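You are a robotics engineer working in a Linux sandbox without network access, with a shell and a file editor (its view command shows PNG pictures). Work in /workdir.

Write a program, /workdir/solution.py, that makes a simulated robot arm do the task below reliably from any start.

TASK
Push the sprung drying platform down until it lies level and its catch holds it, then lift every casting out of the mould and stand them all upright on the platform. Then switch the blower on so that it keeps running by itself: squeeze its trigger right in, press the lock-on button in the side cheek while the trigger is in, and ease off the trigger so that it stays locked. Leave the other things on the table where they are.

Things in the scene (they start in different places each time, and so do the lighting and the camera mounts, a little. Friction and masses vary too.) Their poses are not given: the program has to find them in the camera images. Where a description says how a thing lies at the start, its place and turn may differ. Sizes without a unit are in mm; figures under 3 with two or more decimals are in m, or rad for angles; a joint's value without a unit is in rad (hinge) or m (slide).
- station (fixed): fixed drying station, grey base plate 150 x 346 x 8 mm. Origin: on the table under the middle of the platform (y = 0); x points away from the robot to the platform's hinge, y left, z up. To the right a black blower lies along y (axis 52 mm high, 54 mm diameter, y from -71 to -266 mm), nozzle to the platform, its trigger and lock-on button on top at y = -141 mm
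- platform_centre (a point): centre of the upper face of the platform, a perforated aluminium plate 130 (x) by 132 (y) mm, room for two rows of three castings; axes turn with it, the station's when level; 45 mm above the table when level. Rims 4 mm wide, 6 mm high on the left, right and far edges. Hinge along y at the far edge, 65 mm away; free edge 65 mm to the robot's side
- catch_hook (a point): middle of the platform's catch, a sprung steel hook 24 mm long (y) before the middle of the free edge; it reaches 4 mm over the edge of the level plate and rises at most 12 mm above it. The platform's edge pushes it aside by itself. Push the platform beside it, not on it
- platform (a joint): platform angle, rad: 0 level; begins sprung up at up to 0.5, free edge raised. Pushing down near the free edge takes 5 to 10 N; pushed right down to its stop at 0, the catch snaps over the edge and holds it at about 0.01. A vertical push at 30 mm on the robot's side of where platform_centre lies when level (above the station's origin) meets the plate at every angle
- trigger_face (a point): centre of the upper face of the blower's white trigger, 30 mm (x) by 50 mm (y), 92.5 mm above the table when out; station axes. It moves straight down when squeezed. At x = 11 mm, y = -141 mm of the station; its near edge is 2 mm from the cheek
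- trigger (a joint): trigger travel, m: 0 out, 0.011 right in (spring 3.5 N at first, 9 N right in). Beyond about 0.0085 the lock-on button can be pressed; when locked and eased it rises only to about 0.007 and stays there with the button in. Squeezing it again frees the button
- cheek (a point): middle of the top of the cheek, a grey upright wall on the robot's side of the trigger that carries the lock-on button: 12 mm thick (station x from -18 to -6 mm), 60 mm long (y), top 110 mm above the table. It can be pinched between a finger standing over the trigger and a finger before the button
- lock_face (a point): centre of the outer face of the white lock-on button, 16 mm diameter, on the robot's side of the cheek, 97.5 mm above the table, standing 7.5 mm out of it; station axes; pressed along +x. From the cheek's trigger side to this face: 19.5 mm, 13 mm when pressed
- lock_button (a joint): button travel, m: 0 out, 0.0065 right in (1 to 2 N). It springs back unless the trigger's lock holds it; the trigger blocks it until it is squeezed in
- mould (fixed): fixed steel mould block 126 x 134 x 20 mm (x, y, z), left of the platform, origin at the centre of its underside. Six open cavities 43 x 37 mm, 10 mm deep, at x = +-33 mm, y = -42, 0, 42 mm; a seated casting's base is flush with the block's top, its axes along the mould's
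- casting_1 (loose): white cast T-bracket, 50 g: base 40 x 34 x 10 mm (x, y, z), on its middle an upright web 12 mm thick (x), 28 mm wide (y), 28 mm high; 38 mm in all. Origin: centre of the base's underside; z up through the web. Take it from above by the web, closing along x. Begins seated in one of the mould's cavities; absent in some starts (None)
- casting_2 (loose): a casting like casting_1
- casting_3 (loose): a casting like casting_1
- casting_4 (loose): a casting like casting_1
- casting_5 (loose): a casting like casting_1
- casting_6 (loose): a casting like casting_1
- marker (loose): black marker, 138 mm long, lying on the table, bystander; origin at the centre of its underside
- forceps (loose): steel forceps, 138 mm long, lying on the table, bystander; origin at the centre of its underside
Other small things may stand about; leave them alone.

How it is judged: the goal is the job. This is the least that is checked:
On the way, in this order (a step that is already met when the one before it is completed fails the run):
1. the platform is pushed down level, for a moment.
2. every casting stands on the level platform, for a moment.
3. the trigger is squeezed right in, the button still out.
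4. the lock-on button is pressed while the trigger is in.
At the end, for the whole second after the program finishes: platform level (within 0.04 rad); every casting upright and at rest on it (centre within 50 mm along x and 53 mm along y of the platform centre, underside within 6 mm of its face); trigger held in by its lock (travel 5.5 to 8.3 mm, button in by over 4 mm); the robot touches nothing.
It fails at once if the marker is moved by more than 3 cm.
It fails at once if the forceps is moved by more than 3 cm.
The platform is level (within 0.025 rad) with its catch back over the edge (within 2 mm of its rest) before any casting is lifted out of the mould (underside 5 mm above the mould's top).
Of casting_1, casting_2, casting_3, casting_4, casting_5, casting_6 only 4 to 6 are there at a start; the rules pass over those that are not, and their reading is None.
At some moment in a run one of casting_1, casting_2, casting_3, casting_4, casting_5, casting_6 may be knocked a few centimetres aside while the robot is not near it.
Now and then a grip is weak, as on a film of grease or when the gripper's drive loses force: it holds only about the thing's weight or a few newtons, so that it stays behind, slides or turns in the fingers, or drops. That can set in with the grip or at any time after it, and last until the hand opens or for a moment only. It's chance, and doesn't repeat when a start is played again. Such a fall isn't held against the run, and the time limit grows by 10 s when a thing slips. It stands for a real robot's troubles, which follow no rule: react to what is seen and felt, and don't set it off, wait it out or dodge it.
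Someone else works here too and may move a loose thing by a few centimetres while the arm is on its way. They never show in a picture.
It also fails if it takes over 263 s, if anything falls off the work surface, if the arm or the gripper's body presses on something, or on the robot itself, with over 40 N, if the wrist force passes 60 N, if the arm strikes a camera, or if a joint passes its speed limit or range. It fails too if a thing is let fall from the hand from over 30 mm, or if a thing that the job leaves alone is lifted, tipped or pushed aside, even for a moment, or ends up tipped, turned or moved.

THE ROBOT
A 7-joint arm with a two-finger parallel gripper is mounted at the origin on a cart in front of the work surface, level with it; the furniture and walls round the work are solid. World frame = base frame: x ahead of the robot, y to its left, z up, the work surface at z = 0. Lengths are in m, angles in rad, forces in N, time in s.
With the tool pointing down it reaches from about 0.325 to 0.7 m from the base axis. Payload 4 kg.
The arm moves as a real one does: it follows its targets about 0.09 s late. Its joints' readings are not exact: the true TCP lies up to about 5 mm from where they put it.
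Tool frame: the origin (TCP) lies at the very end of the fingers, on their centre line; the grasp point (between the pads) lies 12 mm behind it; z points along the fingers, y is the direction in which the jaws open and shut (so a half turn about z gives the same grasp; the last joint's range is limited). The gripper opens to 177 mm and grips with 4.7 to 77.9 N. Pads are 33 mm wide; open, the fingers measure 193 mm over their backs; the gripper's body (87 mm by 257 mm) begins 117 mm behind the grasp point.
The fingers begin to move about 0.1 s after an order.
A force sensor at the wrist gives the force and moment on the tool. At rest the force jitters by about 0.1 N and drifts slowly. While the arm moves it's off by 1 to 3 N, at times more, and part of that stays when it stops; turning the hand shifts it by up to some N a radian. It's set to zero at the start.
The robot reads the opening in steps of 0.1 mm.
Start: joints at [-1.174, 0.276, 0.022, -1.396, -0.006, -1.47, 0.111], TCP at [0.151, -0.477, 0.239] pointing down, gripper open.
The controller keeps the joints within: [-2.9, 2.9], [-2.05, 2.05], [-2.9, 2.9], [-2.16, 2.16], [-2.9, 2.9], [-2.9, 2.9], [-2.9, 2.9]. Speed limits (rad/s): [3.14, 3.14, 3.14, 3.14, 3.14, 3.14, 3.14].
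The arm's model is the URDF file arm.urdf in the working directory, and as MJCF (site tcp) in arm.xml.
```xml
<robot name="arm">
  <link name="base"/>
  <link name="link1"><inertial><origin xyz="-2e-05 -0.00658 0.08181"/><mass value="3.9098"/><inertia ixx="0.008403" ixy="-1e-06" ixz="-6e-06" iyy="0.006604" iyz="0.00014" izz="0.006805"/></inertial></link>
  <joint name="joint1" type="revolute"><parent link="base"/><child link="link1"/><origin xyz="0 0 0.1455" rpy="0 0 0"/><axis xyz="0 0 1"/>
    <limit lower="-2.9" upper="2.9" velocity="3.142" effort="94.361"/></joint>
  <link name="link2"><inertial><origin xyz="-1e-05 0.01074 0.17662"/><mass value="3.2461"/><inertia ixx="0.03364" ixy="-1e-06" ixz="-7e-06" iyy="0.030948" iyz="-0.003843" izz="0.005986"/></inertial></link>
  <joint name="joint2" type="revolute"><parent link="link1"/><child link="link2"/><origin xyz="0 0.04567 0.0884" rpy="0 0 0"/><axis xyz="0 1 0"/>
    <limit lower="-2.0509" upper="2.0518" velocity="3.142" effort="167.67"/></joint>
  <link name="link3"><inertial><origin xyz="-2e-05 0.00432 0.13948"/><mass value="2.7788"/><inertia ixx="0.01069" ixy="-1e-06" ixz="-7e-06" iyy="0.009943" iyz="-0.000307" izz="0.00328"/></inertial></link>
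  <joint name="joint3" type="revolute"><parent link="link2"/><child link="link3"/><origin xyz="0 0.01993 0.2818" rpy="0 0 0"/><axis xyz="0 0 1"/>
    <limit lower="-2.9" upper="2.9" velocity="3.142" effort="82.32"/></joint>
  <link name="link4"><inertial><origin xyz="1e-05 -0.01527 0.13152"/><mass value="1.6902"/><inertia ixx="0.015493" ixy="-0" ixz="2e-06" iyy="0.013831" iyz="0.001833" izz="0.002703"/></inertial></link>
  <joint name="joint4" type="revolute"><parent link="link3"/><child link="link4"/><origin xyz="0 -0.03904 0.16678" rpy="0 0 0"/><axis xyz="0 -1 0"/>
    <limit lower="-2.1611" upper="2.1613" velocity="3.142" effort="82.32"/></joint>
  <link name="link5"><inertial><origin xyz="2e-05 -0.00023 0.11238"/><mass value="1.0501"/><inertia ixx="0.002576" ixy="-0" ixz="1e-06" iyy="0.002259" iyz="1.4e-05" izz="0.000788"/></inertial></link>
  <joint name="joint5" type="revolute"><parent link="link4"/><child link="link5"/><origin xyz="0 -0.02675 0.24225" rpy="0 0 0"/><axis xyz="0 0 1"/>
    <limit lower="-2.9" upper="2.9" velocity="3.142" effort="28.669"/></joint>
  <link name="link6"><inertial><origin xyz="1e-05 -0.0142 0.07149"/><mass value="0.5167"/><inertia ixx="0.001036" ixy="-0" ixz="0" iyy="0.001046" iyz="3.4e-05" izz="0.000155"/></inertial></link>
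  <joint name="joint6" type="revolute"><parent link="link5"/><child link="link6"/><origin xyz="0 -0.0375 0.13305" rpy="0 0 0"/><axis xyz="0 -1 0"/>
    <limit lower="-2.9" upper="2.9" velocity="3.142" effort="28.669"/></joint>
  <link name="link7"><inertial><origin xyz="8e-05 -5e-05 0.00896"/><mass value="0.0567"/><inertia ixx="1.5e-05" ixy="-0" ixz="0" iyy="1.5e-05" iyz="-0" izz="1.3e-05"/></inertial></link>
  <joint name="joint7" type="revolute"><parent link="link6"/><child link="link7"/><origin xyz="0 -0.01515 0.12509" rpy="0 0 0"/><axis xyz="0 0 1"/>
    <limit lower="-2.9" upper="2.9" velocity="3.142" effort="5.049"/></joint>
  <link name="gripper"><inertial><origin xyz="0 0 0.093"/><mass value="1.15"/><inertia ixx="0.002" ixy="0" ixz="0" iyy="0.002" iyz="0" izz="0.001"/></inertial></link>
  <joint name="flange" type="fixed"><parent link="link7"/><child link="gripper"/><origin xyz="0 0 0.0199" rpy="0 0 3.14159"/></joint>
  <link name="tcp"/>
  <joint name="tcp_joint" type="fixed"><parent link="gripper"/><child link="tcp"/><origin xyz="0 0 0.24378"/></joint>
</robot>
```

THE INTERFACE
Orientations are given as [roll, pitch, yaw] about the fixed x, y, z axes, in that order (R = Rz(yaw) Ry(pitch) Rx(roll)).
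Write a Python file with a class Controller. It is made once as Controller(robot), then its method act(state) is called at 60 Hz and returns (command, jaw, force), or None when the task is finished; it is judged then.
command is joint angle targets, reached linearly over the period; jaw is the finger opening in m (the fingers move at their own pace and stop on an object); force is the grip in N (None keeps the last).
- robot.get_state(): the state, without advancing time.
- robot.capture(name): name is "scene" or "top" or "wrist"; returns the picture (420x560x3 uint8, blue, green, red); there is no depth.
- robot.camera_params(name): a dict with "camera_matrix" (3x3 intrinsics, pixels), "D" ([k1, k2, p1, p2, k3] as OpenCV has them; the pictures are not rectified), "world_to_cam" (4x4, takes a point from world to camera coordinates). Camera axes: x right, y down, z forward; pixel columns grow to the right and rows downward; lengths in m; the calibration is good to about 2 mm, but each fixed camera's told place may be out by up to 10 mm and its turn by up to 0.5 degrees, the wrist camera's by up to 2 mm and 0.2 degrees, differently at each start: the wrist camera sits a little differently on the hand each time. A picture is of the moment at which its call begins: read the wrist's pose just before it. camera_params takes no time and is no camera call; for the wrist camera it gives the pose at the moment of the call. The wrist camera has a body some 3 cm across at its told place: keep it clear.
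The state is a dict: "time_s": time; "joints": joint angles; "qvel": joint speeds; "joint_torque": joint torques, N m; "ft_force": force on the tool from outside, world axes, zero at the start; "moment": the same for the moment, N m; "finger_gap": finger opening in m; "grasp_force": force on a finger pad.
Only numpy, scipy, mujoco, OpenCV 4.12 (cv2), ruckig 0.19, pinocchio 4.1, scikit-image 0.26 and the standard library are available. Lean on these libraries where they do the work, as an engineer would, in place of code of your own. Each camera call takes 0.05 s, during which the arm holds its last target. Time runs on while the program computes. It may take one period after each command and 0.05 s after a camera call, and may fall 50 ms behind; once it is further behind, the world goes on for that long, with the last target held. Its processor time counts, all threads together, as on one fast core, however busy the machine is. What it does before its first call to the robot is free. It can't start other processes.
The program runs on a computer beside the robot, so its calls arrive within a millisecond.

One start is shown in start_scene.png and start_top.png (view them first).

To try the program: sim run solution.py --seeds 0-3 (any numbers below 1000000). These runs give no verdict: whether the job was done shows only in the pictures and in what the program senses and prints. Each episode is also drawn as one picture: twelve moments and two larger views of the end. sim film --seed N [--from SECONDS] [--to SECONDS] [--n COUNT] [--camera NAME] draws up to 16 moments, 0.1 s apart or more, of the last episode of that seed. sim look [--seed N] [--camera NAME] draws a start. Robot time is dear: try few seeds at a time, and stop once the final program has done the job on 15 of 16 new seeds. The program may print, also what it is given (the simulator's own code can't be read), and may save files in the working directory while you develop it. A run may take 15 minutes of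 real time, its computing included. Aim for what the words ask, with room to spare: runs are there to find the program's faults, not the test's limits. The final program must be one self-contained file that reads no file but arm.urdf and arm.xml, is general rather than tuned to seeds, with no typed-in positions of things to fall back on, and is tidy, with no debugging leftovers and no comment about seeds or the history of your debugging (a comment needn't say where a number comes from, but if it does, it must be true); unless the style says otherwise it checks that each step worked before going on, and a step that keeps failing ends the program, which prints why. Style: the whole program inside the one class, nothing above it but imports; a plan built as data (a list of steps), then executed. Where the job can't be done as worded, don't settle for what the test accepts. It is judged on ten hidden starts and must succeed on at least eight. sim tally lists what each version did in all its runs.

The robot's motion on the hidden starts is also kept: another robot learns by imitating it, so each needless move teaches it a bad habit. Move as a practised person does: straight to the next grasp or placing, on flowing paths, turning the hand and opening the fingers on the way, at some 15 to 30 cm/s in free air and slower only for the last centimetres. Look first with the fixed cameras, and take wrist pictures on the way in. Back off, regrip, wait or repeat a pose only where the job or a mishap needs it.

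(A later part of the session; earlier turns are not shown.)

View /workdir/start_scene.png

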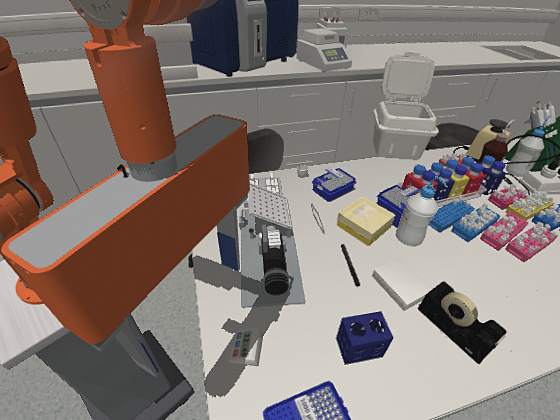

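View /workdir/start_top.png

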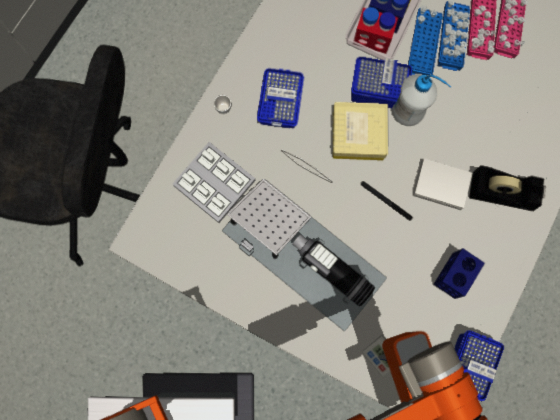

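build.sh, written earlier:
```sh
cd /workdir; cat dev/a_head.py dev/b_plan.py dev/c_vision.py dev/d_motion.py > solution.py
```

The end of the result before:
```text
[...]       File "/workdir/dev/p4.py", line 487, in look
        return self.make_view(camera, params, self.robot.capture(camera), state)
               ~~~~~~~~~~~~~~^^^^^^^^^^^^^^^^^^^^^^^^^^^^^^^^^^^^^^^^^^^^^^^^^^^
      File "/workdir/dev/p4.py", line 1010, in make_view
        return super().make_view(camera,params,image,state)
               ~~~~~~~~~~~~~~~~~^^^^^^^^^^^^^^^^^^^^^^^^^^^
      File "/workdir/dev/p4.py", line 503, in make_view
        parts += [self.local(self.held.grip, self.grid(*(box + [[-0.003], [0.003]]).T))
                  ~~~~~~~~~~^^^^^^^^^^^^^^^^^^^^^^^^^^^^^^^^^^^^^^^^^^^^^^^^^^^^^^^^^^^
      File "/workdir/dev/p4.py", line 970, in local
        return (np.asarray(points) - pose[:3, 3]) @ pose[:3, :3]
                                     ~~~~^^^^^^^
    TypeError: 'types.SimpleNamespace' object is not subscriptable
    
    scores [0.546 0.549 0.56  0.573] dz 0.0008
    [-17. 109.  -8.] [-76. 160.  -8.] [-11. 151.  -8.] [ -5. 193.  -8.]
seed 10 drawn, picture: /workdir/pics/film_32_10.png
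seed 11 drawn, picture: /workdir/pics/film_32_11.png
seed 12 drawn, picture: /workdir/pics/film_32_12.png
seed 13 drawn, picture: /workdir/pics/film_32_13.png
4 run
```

```bash
cd /workdir; sed -i 's/self.local(self.held.grip, self/self.local(self.held.grip.pose, self/' dev/c_vision.py; sh dev/build.sh; wc -l solution.py; cat > dev/m6.py <<'E'
from c import *
from p3 import *
from multiprocessing import Pool
def job(a):
    name,yaw=a
    C=Rec(None);sh,L=load('05a22430');d=sh[3][5];C.state=sh[3][3];C.joints=C.state['joints'];C.goal=C.to_vector(C.hand())
    C.station=d['station'];C.mould=d['mould'];C.castings=d['castings']
    for k in (0,1): C.castings[k].pose=C.station@C.frame(*C.SLOTS[k],.0456);C.castings[k].seated=False
    c=C.castings[2]
    T=C.frame(0,0,0,yaw,*np.radians(dict(A=(117,0),B=(0,96),T=(16,0),U=(0,42))[name]))@C.frame(z=-.015)
    z=C.apply(T,np.r_[C.grid(*C.BASE.T),C.grid(*C.WEB.T)])[:,2].min();c.pose=C.mould@C.frame(-.02,-.025,.018-z)@T;t=time.time()
    try:
        g=C.choose_grip(c);sp=C.spot_for(c,g);r=(g.width,round(g.slant,2),round(g.cost,2),g.opening,round(C.lean(c.pose@g.pose),2),C.desc(sp.pose),round(C.lean(sp.tool),2),sp.opening)
    except C.StepFailed: r=['NONE']
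    return name,round(yaw,1),round(time.time()-t,2),*r
for r in Pool(4).map(job,[(n,y) for n in 'ABTU' for y in np.arange(0,6.2,.8)]): print(*r)
E
OMP_NUM_THREADS=1 python dev/m6.py
```

```text
998 solution.py
A 0.0 0.05 0.034 -1.57 2.97 0.044 0.47 [-26.  -0.  46.   0.   0. -90.] 1.05 0.044
A 0.8 0.06 NONE
A 1.6 0.03 0.034 1.31 2.21 0.044 0.73 [-26.  -0.  46.   0.   0. -90.] 1.05 0.044
A 2.4 0.03 0.034 1.31 2.21 0.044 0.73 [-26.  -0.  46.   0.   0. -90.] 1.05 0.044
A 3.2 0.1 0.034 1.57 2.97 0.044 0.47 [-26.  -0.  46.   0.   0. -90.] 1.05 0.044
A 4.0 0.06 0.034 -1.57 2.97 0.044 0.47 [-26.  -0.  46.   0.   0. -90.] 1.05 0.044
A 4.8 0.03 0.034 -1.31 2.21 0.044 0.73 [-26.  -0.  46.   0.   0. -90.] 1.05 0.044
A 5.6 0.02 0.034 -1.31 2.21 0.044 0.73 [-26.  -0.  46.   0.   0. -90.] 1.05 0.044
B 0.0 0.02 0.012 -1.05 1.1 0.044 0.63 [-26.  -0.  46.   0.   0.  -0.] 1.05 0.044
B 0.8 0.02 0.012 -1.05 1.1 0.044 0.63 [-26.  -0.  46.   0.   0.  -0.] 1.05 0.044
B 1.6 0.04 0.012 -1.31 1.71 0.044 0.37 [-26.  -0.  46.   0.   0.  -0.] 1.05 0.044
B 2.4 0.06 0.012 -1.31 1.71 0.044 0.37 [-26.  -0.  46.   0.   0.  -0.] 1.05 0.044
B 3.2 0.04 0.012 1.05 1.1 0.044 0.63 [-26.  -0.  46.   0.   0.  -0.] 1.05 0.044
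B 4.0 0.04 0.012 1.05 1.1 0.044 0.63 [-26.  -0.  46.   0.   0.  -0.] 1.05 0.044
B 4.8 0.06 0.012 1.05 1.1 0.044 0.63 [-26.  -0.  46.   0.   0.  -0.] 1.05 0.044
B 5.6 0.03 0.012 -1.05 1.34 0.028 0.63 [-26.  -0.  46.   0.   0.  -0.] 1.05 0.044
T 0.0 0.03 0.012 0.0 0.0 0.044 0.28 [-26.  -0.  46.   0.   0.  -0.] 0.0 0.044
T 0.8 0.03 0.012 0.0 0.0 0.044 0.28 [-26.  -0.  46.   0.   0.  -0.] 0.0 0.044
T 1.6 0.02 0.012 0.0 0.0 0.044 0.28 [-26.  -0.  46.   0.   0.  -0.] 0.0 0.044
T 2.4 0.03 0.012 0.0 0.0 0.044 0.28 [-26.  -0.  46.   0.   0.  -0.] 0.0 0.044
T 3.2 0.02 0.012 0.0 0.0 0.044 0.28 [-26.  -0.  46.   0.   0. 180.] 0.0 0.044
T 4.0 0.02 0.012 0.0 0.0 0.044 0.28 [-26.  -0.  46.   0.   0. 180.] 0.0 0.044
T 4.8 0.02 0.012 0.0 0.0 0.044 0.28 [-26.  -0.  46.   0.   0. 180.] 0.0 0.044
T 5.6 0.02 0.012 0.0 0.0 0.044 0.28 [-26.  -0.  46.   0.   0.  -0.] 0.0 0.044
U 0.0 0.03 0.012 -0.26 0.07 0.044 0.47 [-26.  -0.  46.   0.   0.  -0.] 0.26 0.044
U 0.8 0.03 0.012 -0.26 0.07 0.044 0.47 [-26.  -0.  46.   0.   0.  -0.] 0.26 0.044
U 1.6 0.02 0.012 -0.26 0.07 0.044 0.47 [-26.  -0.  46.   0.   0.  -0.] 0.26 0.044
U 2.4 0.04 0.012 -0.52 0.27 0.044 0.21 [-26.  -0.  46.   0.   0.  -0.] 0.52 0.044
U 3.2 0.02 0.012 0.26 0.07 0.044 0.47 [-26.  -0.  46.   0.   0. 180.] 0.26 0.044
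U 4.0 0.02 0.012 0.26 0.07 0.044 0.47 [-26.  -0.  46.   0.   0. 180.] 0.26 0.044
U 4.8 0.02 0.012 0.26 0.07 0.044 0.47 [-26.  -0.  46.   0.   0. 180.] 0.26 0.044
U 5.6 0.02 0.012 -0.26 0.07 0.044 0.47 [-26.  -0.  46.   0.   0.  -0.] 0.26 0.044
```

```bash
cd /workdir; cat solution.py dev/rec.py dev/t3.py > dev/p4.py; sim run dev/p4.py --seeds 10-13
```

```text
seed 10: ran (77.38 s, 44.9 s of it while the program computed)
  peaks (forces smoothed over 0.04 s; joint_speed as a share of its limit): {'wrist_N': 22.2, 'joint_speed': 0.39}; upsets: ['casting_4 knocked at 19.5 s']
  printed:
    tag 05e46cae
    DROP 21.8833
    22.3 s, stand casting 4 on the platform: the casting slipped out of the fingers
      search 23.2 1 18 2 0.26 [28 35 40] [  -0.   86.   45.    0.    0. -174.]
      search 24.2 1 18 2 0.21 [29 35 40] [  17.   94.   20.    0.    0. -173.]
      search 24.2 2 306 3 0.27 [68 70 81] [ 31. 144.  20.  20.  11.  13.]
      search 24.2 2 306 3 0.27 [55 60 31] [  31.  100.   34.  179.   41. -177.]
    24.2 s, stand casting 4 on the platform: a casting is nowhere to be seen
      search 32.6 1 18 2 0.28 [27 35 40] [-22. 134.  20.   0.   0.  93.]
      search 33.6 1 18 2 0.21 [29 35 40] [  17.   94.   20.    0.    0. -173.]
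      search 33.6 2 306 3 0.27 [56 60 27] [ 26. 137.  41. 157.  39. 176.]
      search 33.6 2 306 3 0.27 [60 70 81] [ 34. 104.  22.  14.  12.  11.]
    33.6 s, stand casting 4 on the platform: a casting is nowhere to be seen
      search 46.2 1 18 2 0.25 [28 35 40] [  -0.   86.   45.    0.    0. -174.]
      search 47.2 1 18 2 0.21 [29 35 40] [  17.   94.   20.    0.    0. -173.]
      search 47.2 2 306 3 0.28 [54 60 29] [  32.  100.   34.  179.   41. -177.]
      search 47.2 2 306 3 0.27 [54 60 29] [  32.  100.   32.  178.   41. -178.]
    47.2 s, stand casting 4 on the platform: a casting is nowhere to be seen
      search 55.9 1 18 2 0.25 [28 35 40] [  -0.   86.   45.    0.    0. -174.]
      search 56.9 1 18 2 0.21 [29 35 40] [  17.   99.   20.    0.    0. -174.]
      search 56.9 2 306 3 0.28 [54 59 40] [  31.  100.   39. -176.   46. -173.]
      search 56.9 2 306 3 0.27 [61 70 81] [ 34. 104.  22.  14.  12.  11.]
    56.9 s, stand casting 4 on the platform: a casting is nowhere to be seen
      search 66.3 1 18 2 0.25 [28 35 40] [  -0.   86.   45.    0.    0. -174.]
      search 67.3 1 18 2 0.21 [29 35 40] [  17.   94.   20.    0.    0. -173.]
      search 67.3 2 306 3 0.28 [54 59 38] [  30.   99.   40. -178.   46. -175.]
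      search 67.3 2 306 3 0.28 [54 60 29] [  31.  100.   34.  179.   41. -177.]
    67.3 s, stand casting 4 on the platform: a casting is nowhere to be seen
    Stopped: could not stand casting 4 on the platform: a casting is nowhere to be seen
    scores [0.395 0.46  0.505 0.594] dz 0.0004
    [-25. -39.   1.] [ 28. -40.   0.] [-24.  -0.  -1.] [ 9. 53.  2.] [ 31. 188.   6.]
seed 11: ran (52.78 s, 0.5 s of it while the program computed)
  peaks (forces smoothed over 0.04 s; joint_speed as a share of its limit): {'wrist_N': 22.91, 'joint_speed': 0.41}; upsets: ['casting_5 knocked at 25.6 s']
  printed:
    tag 05bb2091
    DROP 12.0333
    12.4 s, stand casting 2 on the platform: the casting slipped out of the fingers
      search 13.4 1 18 2 0.41 [28 35 40] [-39. 114.  20.   0.   0. 165.]
      grip [-39. 114.  20.   0.   0. 165.] 0.012 0.0 0.044 0.0
      grip [-38. 115.  20.   0.   0. 166.] 0.012 0.0 0.044 0.0
    16.3 s: the grip is weak, gripping again
      low 28.3 #0 0.34 [33 35 40] [-25. -44.  46.   0.   0.   2.]
      low 28.3 #0 0.32 [29 35 40] [-25. -44.  46.   0.   0.   2.]
      low 28.3 #2 0.08 [27 34 40] [-27.  -2.  46.   0.   0.   1.]
      low 28.3 #2 0.09 [28 35 40] [-27.  -2.  46.   0.   0.   1.]
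      search 28.5 1 18 2 0.29 [29 35 40] [-51. -86.   8.   0.   0. 178.]
      search 29.5 1 18 2 0.45 [29 35 41] [ -5.  30.  45.   0.   0. 178.]
      grip [ -5.  30.  45.   0.   0. 178.] 0.012 0.0 0.044 0.0
      grip [ -5.  30.  45.   0.   0. 177.] 0.012 0.0 0.044 0.0
      grip [-38. 134.  20.   0.   0.  -6.] 0.012 0.0 0.044 0.0
      grip [-38. 134.  20.   0.   0.  -8.] 0.012 0.0 0.044 0.0
      low 40.4 #1 0.34 [29 36 43] [  26.  -39.   46.    0.    0. -179.]
    Done: 5 castings stand on the platform, the blower is locked on
    scores [0.081 0.358 0.45  0.584] dz 0.0004
    [-26. -40.   0.] [  26.  -38. -180.] [ -27.   -0. -178.] [25.  1.  1.] [-27.  41.   1.]
seed 12: ran (45.35 s, 0.53 s of it while the program computed)
  peaks (forces smoothed over 0.04 s; joint_speed as a share of its limit): {'wrist_N': 22.02, 'joint_speed': 0.38}; upsets: ['casting_2 knocked at 24.6 s']
  printed:
    tag 05ce5df3
    DROP 17.0333
    17.4 s, stand casting 3 on the platform: the casting slipped out of the fingers
      search 18.3 1 18 2 0.41 [29 35 40] [ -44.   92.   20.    0.    0. -164.]
      grip [ -44.   92.   20.    0.    0. -164.] 0.012 0.0 0.044 0.0
      grip [ -44.   93.   20.    0.    0. -164.] 0.012 0.0 0.044 0.0
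      low 27.0 #2 0.03 [27 27 40] [ -26.   -0.   46.    0.    0. -179.]
      low 27.0 #2 0.09 [26 32 40] [ -26.   -0.   46.    0.    0. -179.]
      search 27.2 1 18 2 0.16 [13 11 15] [41. 39. 45.  0.  0. 90.]
      search 28.2 1 18 2 0.45 [29 36 40] [  8.  37.  45.   0.   0. 177.]
      grip [  8.  37.  45.   0.   0. 177.] 0.012 0.0 0.044 0.0
      grip [  9.  37.  45.   0.   0. 176.] 0.012 0.0 0.044 0.0
    Done: 5 castings stand on the platform, the blower is locked on
    scores [0.034 0.448 0.518 0.599] dz 0.0008
    [-26. -40.   1.] [ 27. -40.  -0.] [  26.   -0. -179.] [-26.  -0.   1.] [-26.  40.   1.]
seed 13: ran (58.26 s, 35.66 s of it while the program computed)
  peaks (forces smoothed over 0.04 s; joint_speed as a share of its limit): {'wrist_N': 22.87, 'joint_speed': 0.38}
  printed:
    tag 05d9abc0
    DROP 12.0917
    12.5 s, stand casting 2 on the platform: the casting slipped out of the fingers
      search 13.4 1 18 2 0.18 [38 18 39] [ -54.   -2.   45.    0.    0. -178.]
      search 14.4 1 18 2 0.17 [30 42 43] [-17. 115.  19.   0.   0. 177.]
      search 14.4 2 306 3 0.32 [59 55 67] [ 105.    6.   54. -134.   67.   47.]
      search 14.4 2 306 3 0.25 [62 66 62] [-78. 114.  23. -11.   3. 171.]
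    14.4 s, stand casting 2 on the platform: a casting is nowhere to be seen
      low 22.5 #2 0.34 [27 35 40] [ -9. 150.  10.   0.   0.  -9.]
      search 22.5 1 18 2 0.18 [38 18 39] [ -54.   -2.   45.    0.    0. -178.]
      search 23.5 1 18 2 0.2 [28 42 41] [-15. 126.  20.   0.   0. 173.]
      search 23.5 2 306 3 0.29 [67 69 61] [-17.  98.  26.  78.   2. 178.]
      search 23.5 2 306 3 0.25 [55 62 57] [-83. 114.  27.  12.  34.  -2.]
    23.5 s, stand casting 2 on the platform: a casting is nowhere to be seen
      search 31.8 1 18 2 0.18 [38 18 39] [ -54.   -2.   45.    0.    0. -178.]
      search 32.8 1 18 2 0.19 [29 36 43] [-17. 116.  19.   0.   0. 177.]
      search 32.8 2 306 3 0.27 [56 59 51] [-29. 115.  37. 159.  63. 153.]
      search 32.8 2 306 3 0.22 [62 49 79] [ 91.  37.  17.  12.  45. -86.]
    32.8 s, stand casting 2 on the platform: a casting is nowhere to be seen
      search 41.0 1 18 2 0.18 [37 18 39] [ -54.   -2.   45.    0.    0. -178.]
      search 42.0 1 18 2 0.21 [28 42 41] [-15. 126.  20.   0.   0. 173.]
      search 42.0 2 306 3 0.27 [55 62 56] [-83. 114.  25.  12.  34.  -2.]
      search 42.0 2 306 3 0.27 [62 57 56] [ 60.  20.  58. -65.  77. -66.]
    42.0 s, stand casting 2 on the platform: a casting is nowhere to be seen
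      search 49.3 1 18 2 0.18 [37 18 39] [ -53.   -2.   45.    0.    0. -178.]
      search 50.3 1 18 2 0.19 [29 36 43] [-17. 116.  19.   0.   0. 177.]
      search 50.3 2 306 3 0.27 [55 61 56] [-81. 113.  28.  13.  30.  -1.]
      search 50.3 2 306 3 0.21 [57 70 80] [  -2.  103.   10.    9.    7. -100.]
    50.3 s, stand casting 2 on the platform: a casting is nowhere to be seen
    Stopped: could not stand casting 2 on the platform: a casting is nowhere to be seen
    scores [0.336 0.357 0.464 0.579] dz 0.0007
    [-27.   0.  -0.] [ 9. 27. -1.] [ -9. 150.  -9.] [ -2. 192.  -9.]
seed 10 drawn, picture: /workdir/pics/film_36_10.png
seed 11 drawn, picture: /workdir/pics/film_36_11.png
seed 12 drawn, picture: /workdir/pics/film_36_12.png
seed 13 drawn, picture: /workdir/pics/film_36_13.png
4 run
```

```bash
cd /workdir; python dev/v.py 05e46cae:[-2,-1] 05d9abc0:[-2,-1,7,8]; python -c "
import cv2,numpy as np
cv2.imwrite('pics/b.png',np.vstack([cv2.imread('pics/film_36_%d.png'%i)[675:] for i in (10,11,13)]))"
```

View /workdir/pics/a.png

View /workdir/pics/b.png

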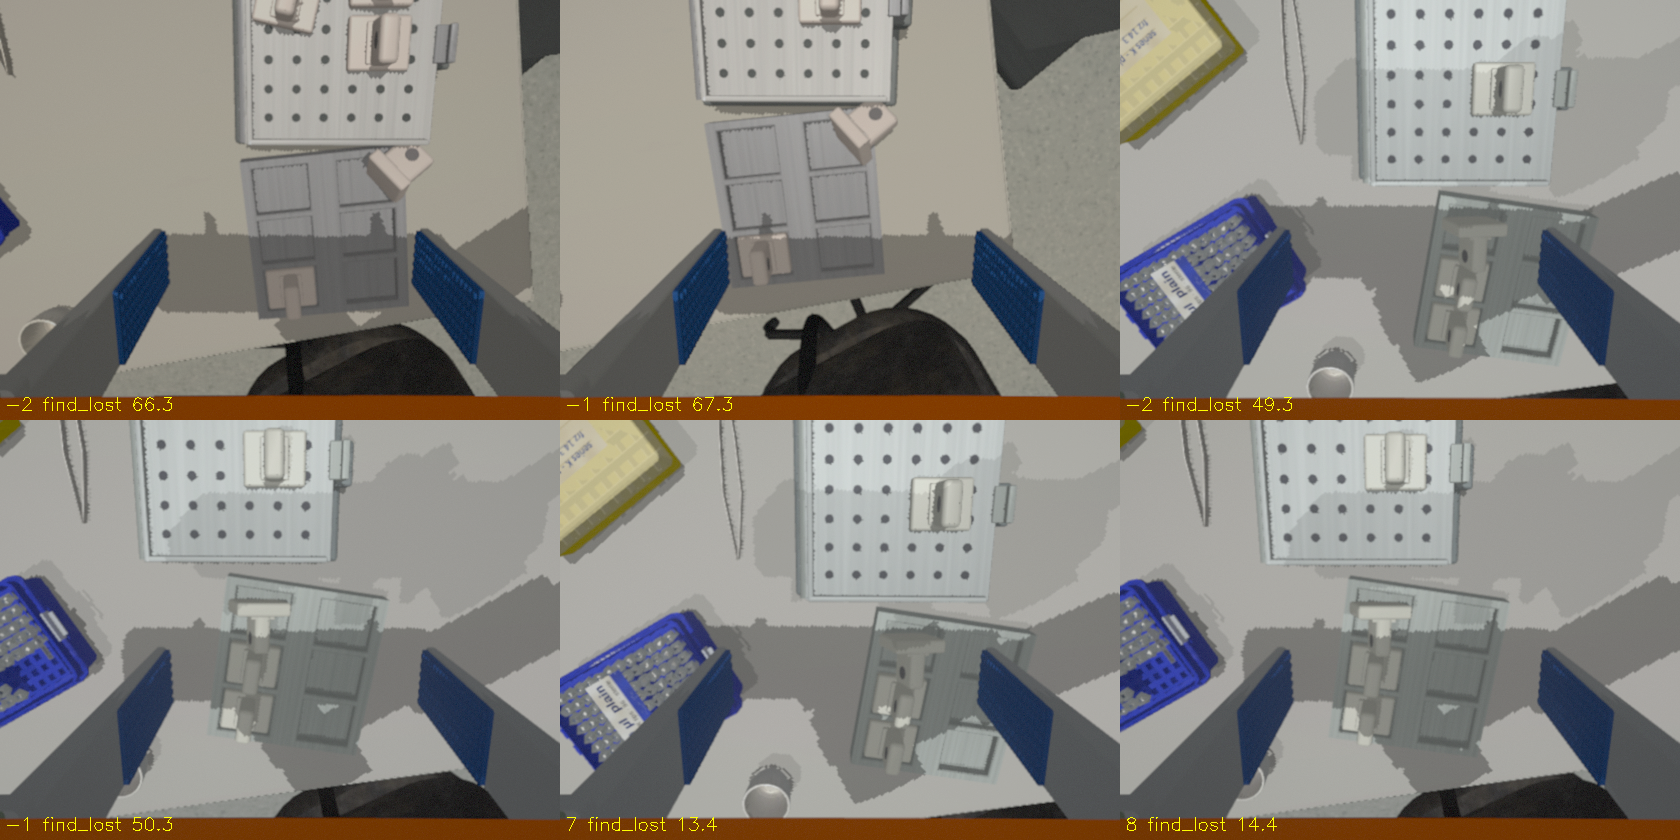

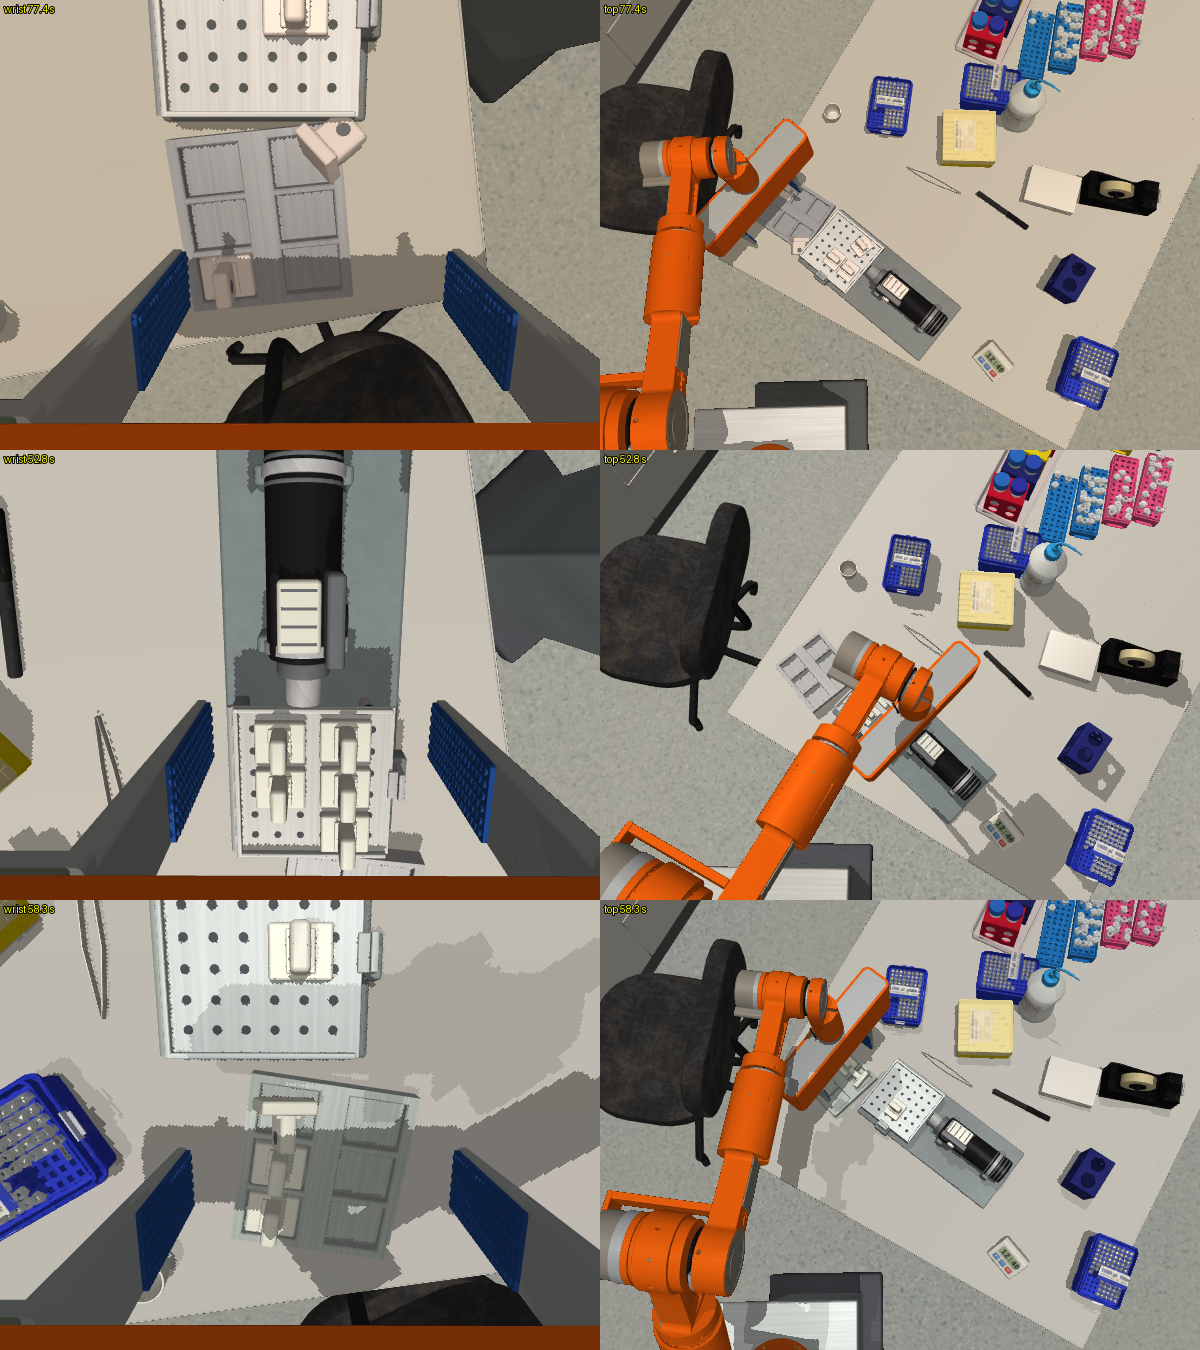

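```bash
cd /workdir; cp dev/k_05e46cae.pkl dev/k_dropA.pkl; cp dev/k_05d9abc0.pkl dev/k_dropB.pkl; cat > dev/m7.py <<'E'
from c import *
from p3 import *
from multiprocessing import Pool
def job(a):
    t,i,uv=a
    C=Rec(None);C.state={'time_s':0};sh,L=load(t)
    vs=[Rec.__base__.make_view(C,*sh[k][:4]) for k in (i,i+1)];d=sh[i][5];C.station=d['station'];C.mould=d['mould'];C.castings=d['castings'];c=[c for c in C.castings if c.lost][0]
    print(C.desc(c.pose),[C.desc(v.hand) for v in vs],[C.local(C.mould,C.fit([v],C.mould_edges,C.mould,(.005,.005,0,0,0,.02)).pose[:3,3])*1000 for v in vs])
    v=vs[1];r=np.r_[(np.array(uv)-v.K[:2,2])/v.K[0,0],1]@v.to_camera[:3,:3];p=v.eye+r*(.03-v.eye[2])/r[2]
    us=[C.unexplained(v,c) for v in vs];tr=[]
    for R in Rotation.random(500,1).as_matrix():
        T=C.frame(*p);T[:3,:3]=R;tr.append(SimpleNamespace(pose=T@C.frame(z=-.015),score=0))
    for k in (500,60,20,8,8,4):
        tr=C.ranked([C.fit_casting(us,c,x.pose,(.005,.005,.005,.2,.2,.2),4,26) for x in tr[:k]])
    f=tr[0];print(t,f.score,f.counts,C.desc(f.pose),f.pose[2,:3],'raw',C.fit_casting(vs,c,f.pose,np.zeros(6)).score,C.taken(f.pose,c))
    return [draw(C,v,[(C.casting_edges,f.pose,(0,0,255),[C.BASE,C.WEB])],4,(f.pose[:3,3],(450,450))) for v in vs]
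tile(sum(Pool(4).map(job,[('dropA',-2,(300,130)),('dropB',-2,(260,198)),('dropB',7,(263,200))]),[]),4)
E
OMP_NUM_THREADS=1 python dev/m7.py
```

View /workdir/pics/a.png

```text
[ 9. 53. 93. -0. -0.  2.] [array([  34.,  114.,  135., -180.,    0.,  -90.]), array([-37., 144., 135., 180.,  -0., -90.])] [array([-0.451, -0.9  ,  0.   ]), array([ 0.053, -0.446,  0.   ])]
dropA 0.3473198895735074 [56 58 43] [-35.  95.  33. 111. -62. -72.] [ 0.883  0.438 -0.171] raw 0.47162365536940726 False
[ 9. 27. 95.  0. -0. -1.] [array([  34.,   89.,  135., -180.,    0.,  -90.]), array([-35., 115., 134., 180.,  -0., -90.])] [array([-1.422, -0.906,  0.   ]), array([-1.523, -0.483,  0.   ])]
dropB 0.3026336669921875 [54 65 54] [-17.  99.  25. -79.  -3.  -3.] [ 0.053 -0.982  0.183] raw 0.4196723461151123 False
[ 9. 27. 95.  0. -0. -1.] [array([  35.,   85.,  136., -180.,    0.,  -90.]), array([-36., 117., 134., 180.,  -0., -90.])] [array([-1.533, -0.926,  0.   ]), array([-1.426, -0.483,  0.   ])]
dropB 0.2983020551843581 [54 60 53] [-14.  96.  31. -84. -15.  -2.] [ 0.257 -0.962  0.093] raw 0.39969163708884553 False
```

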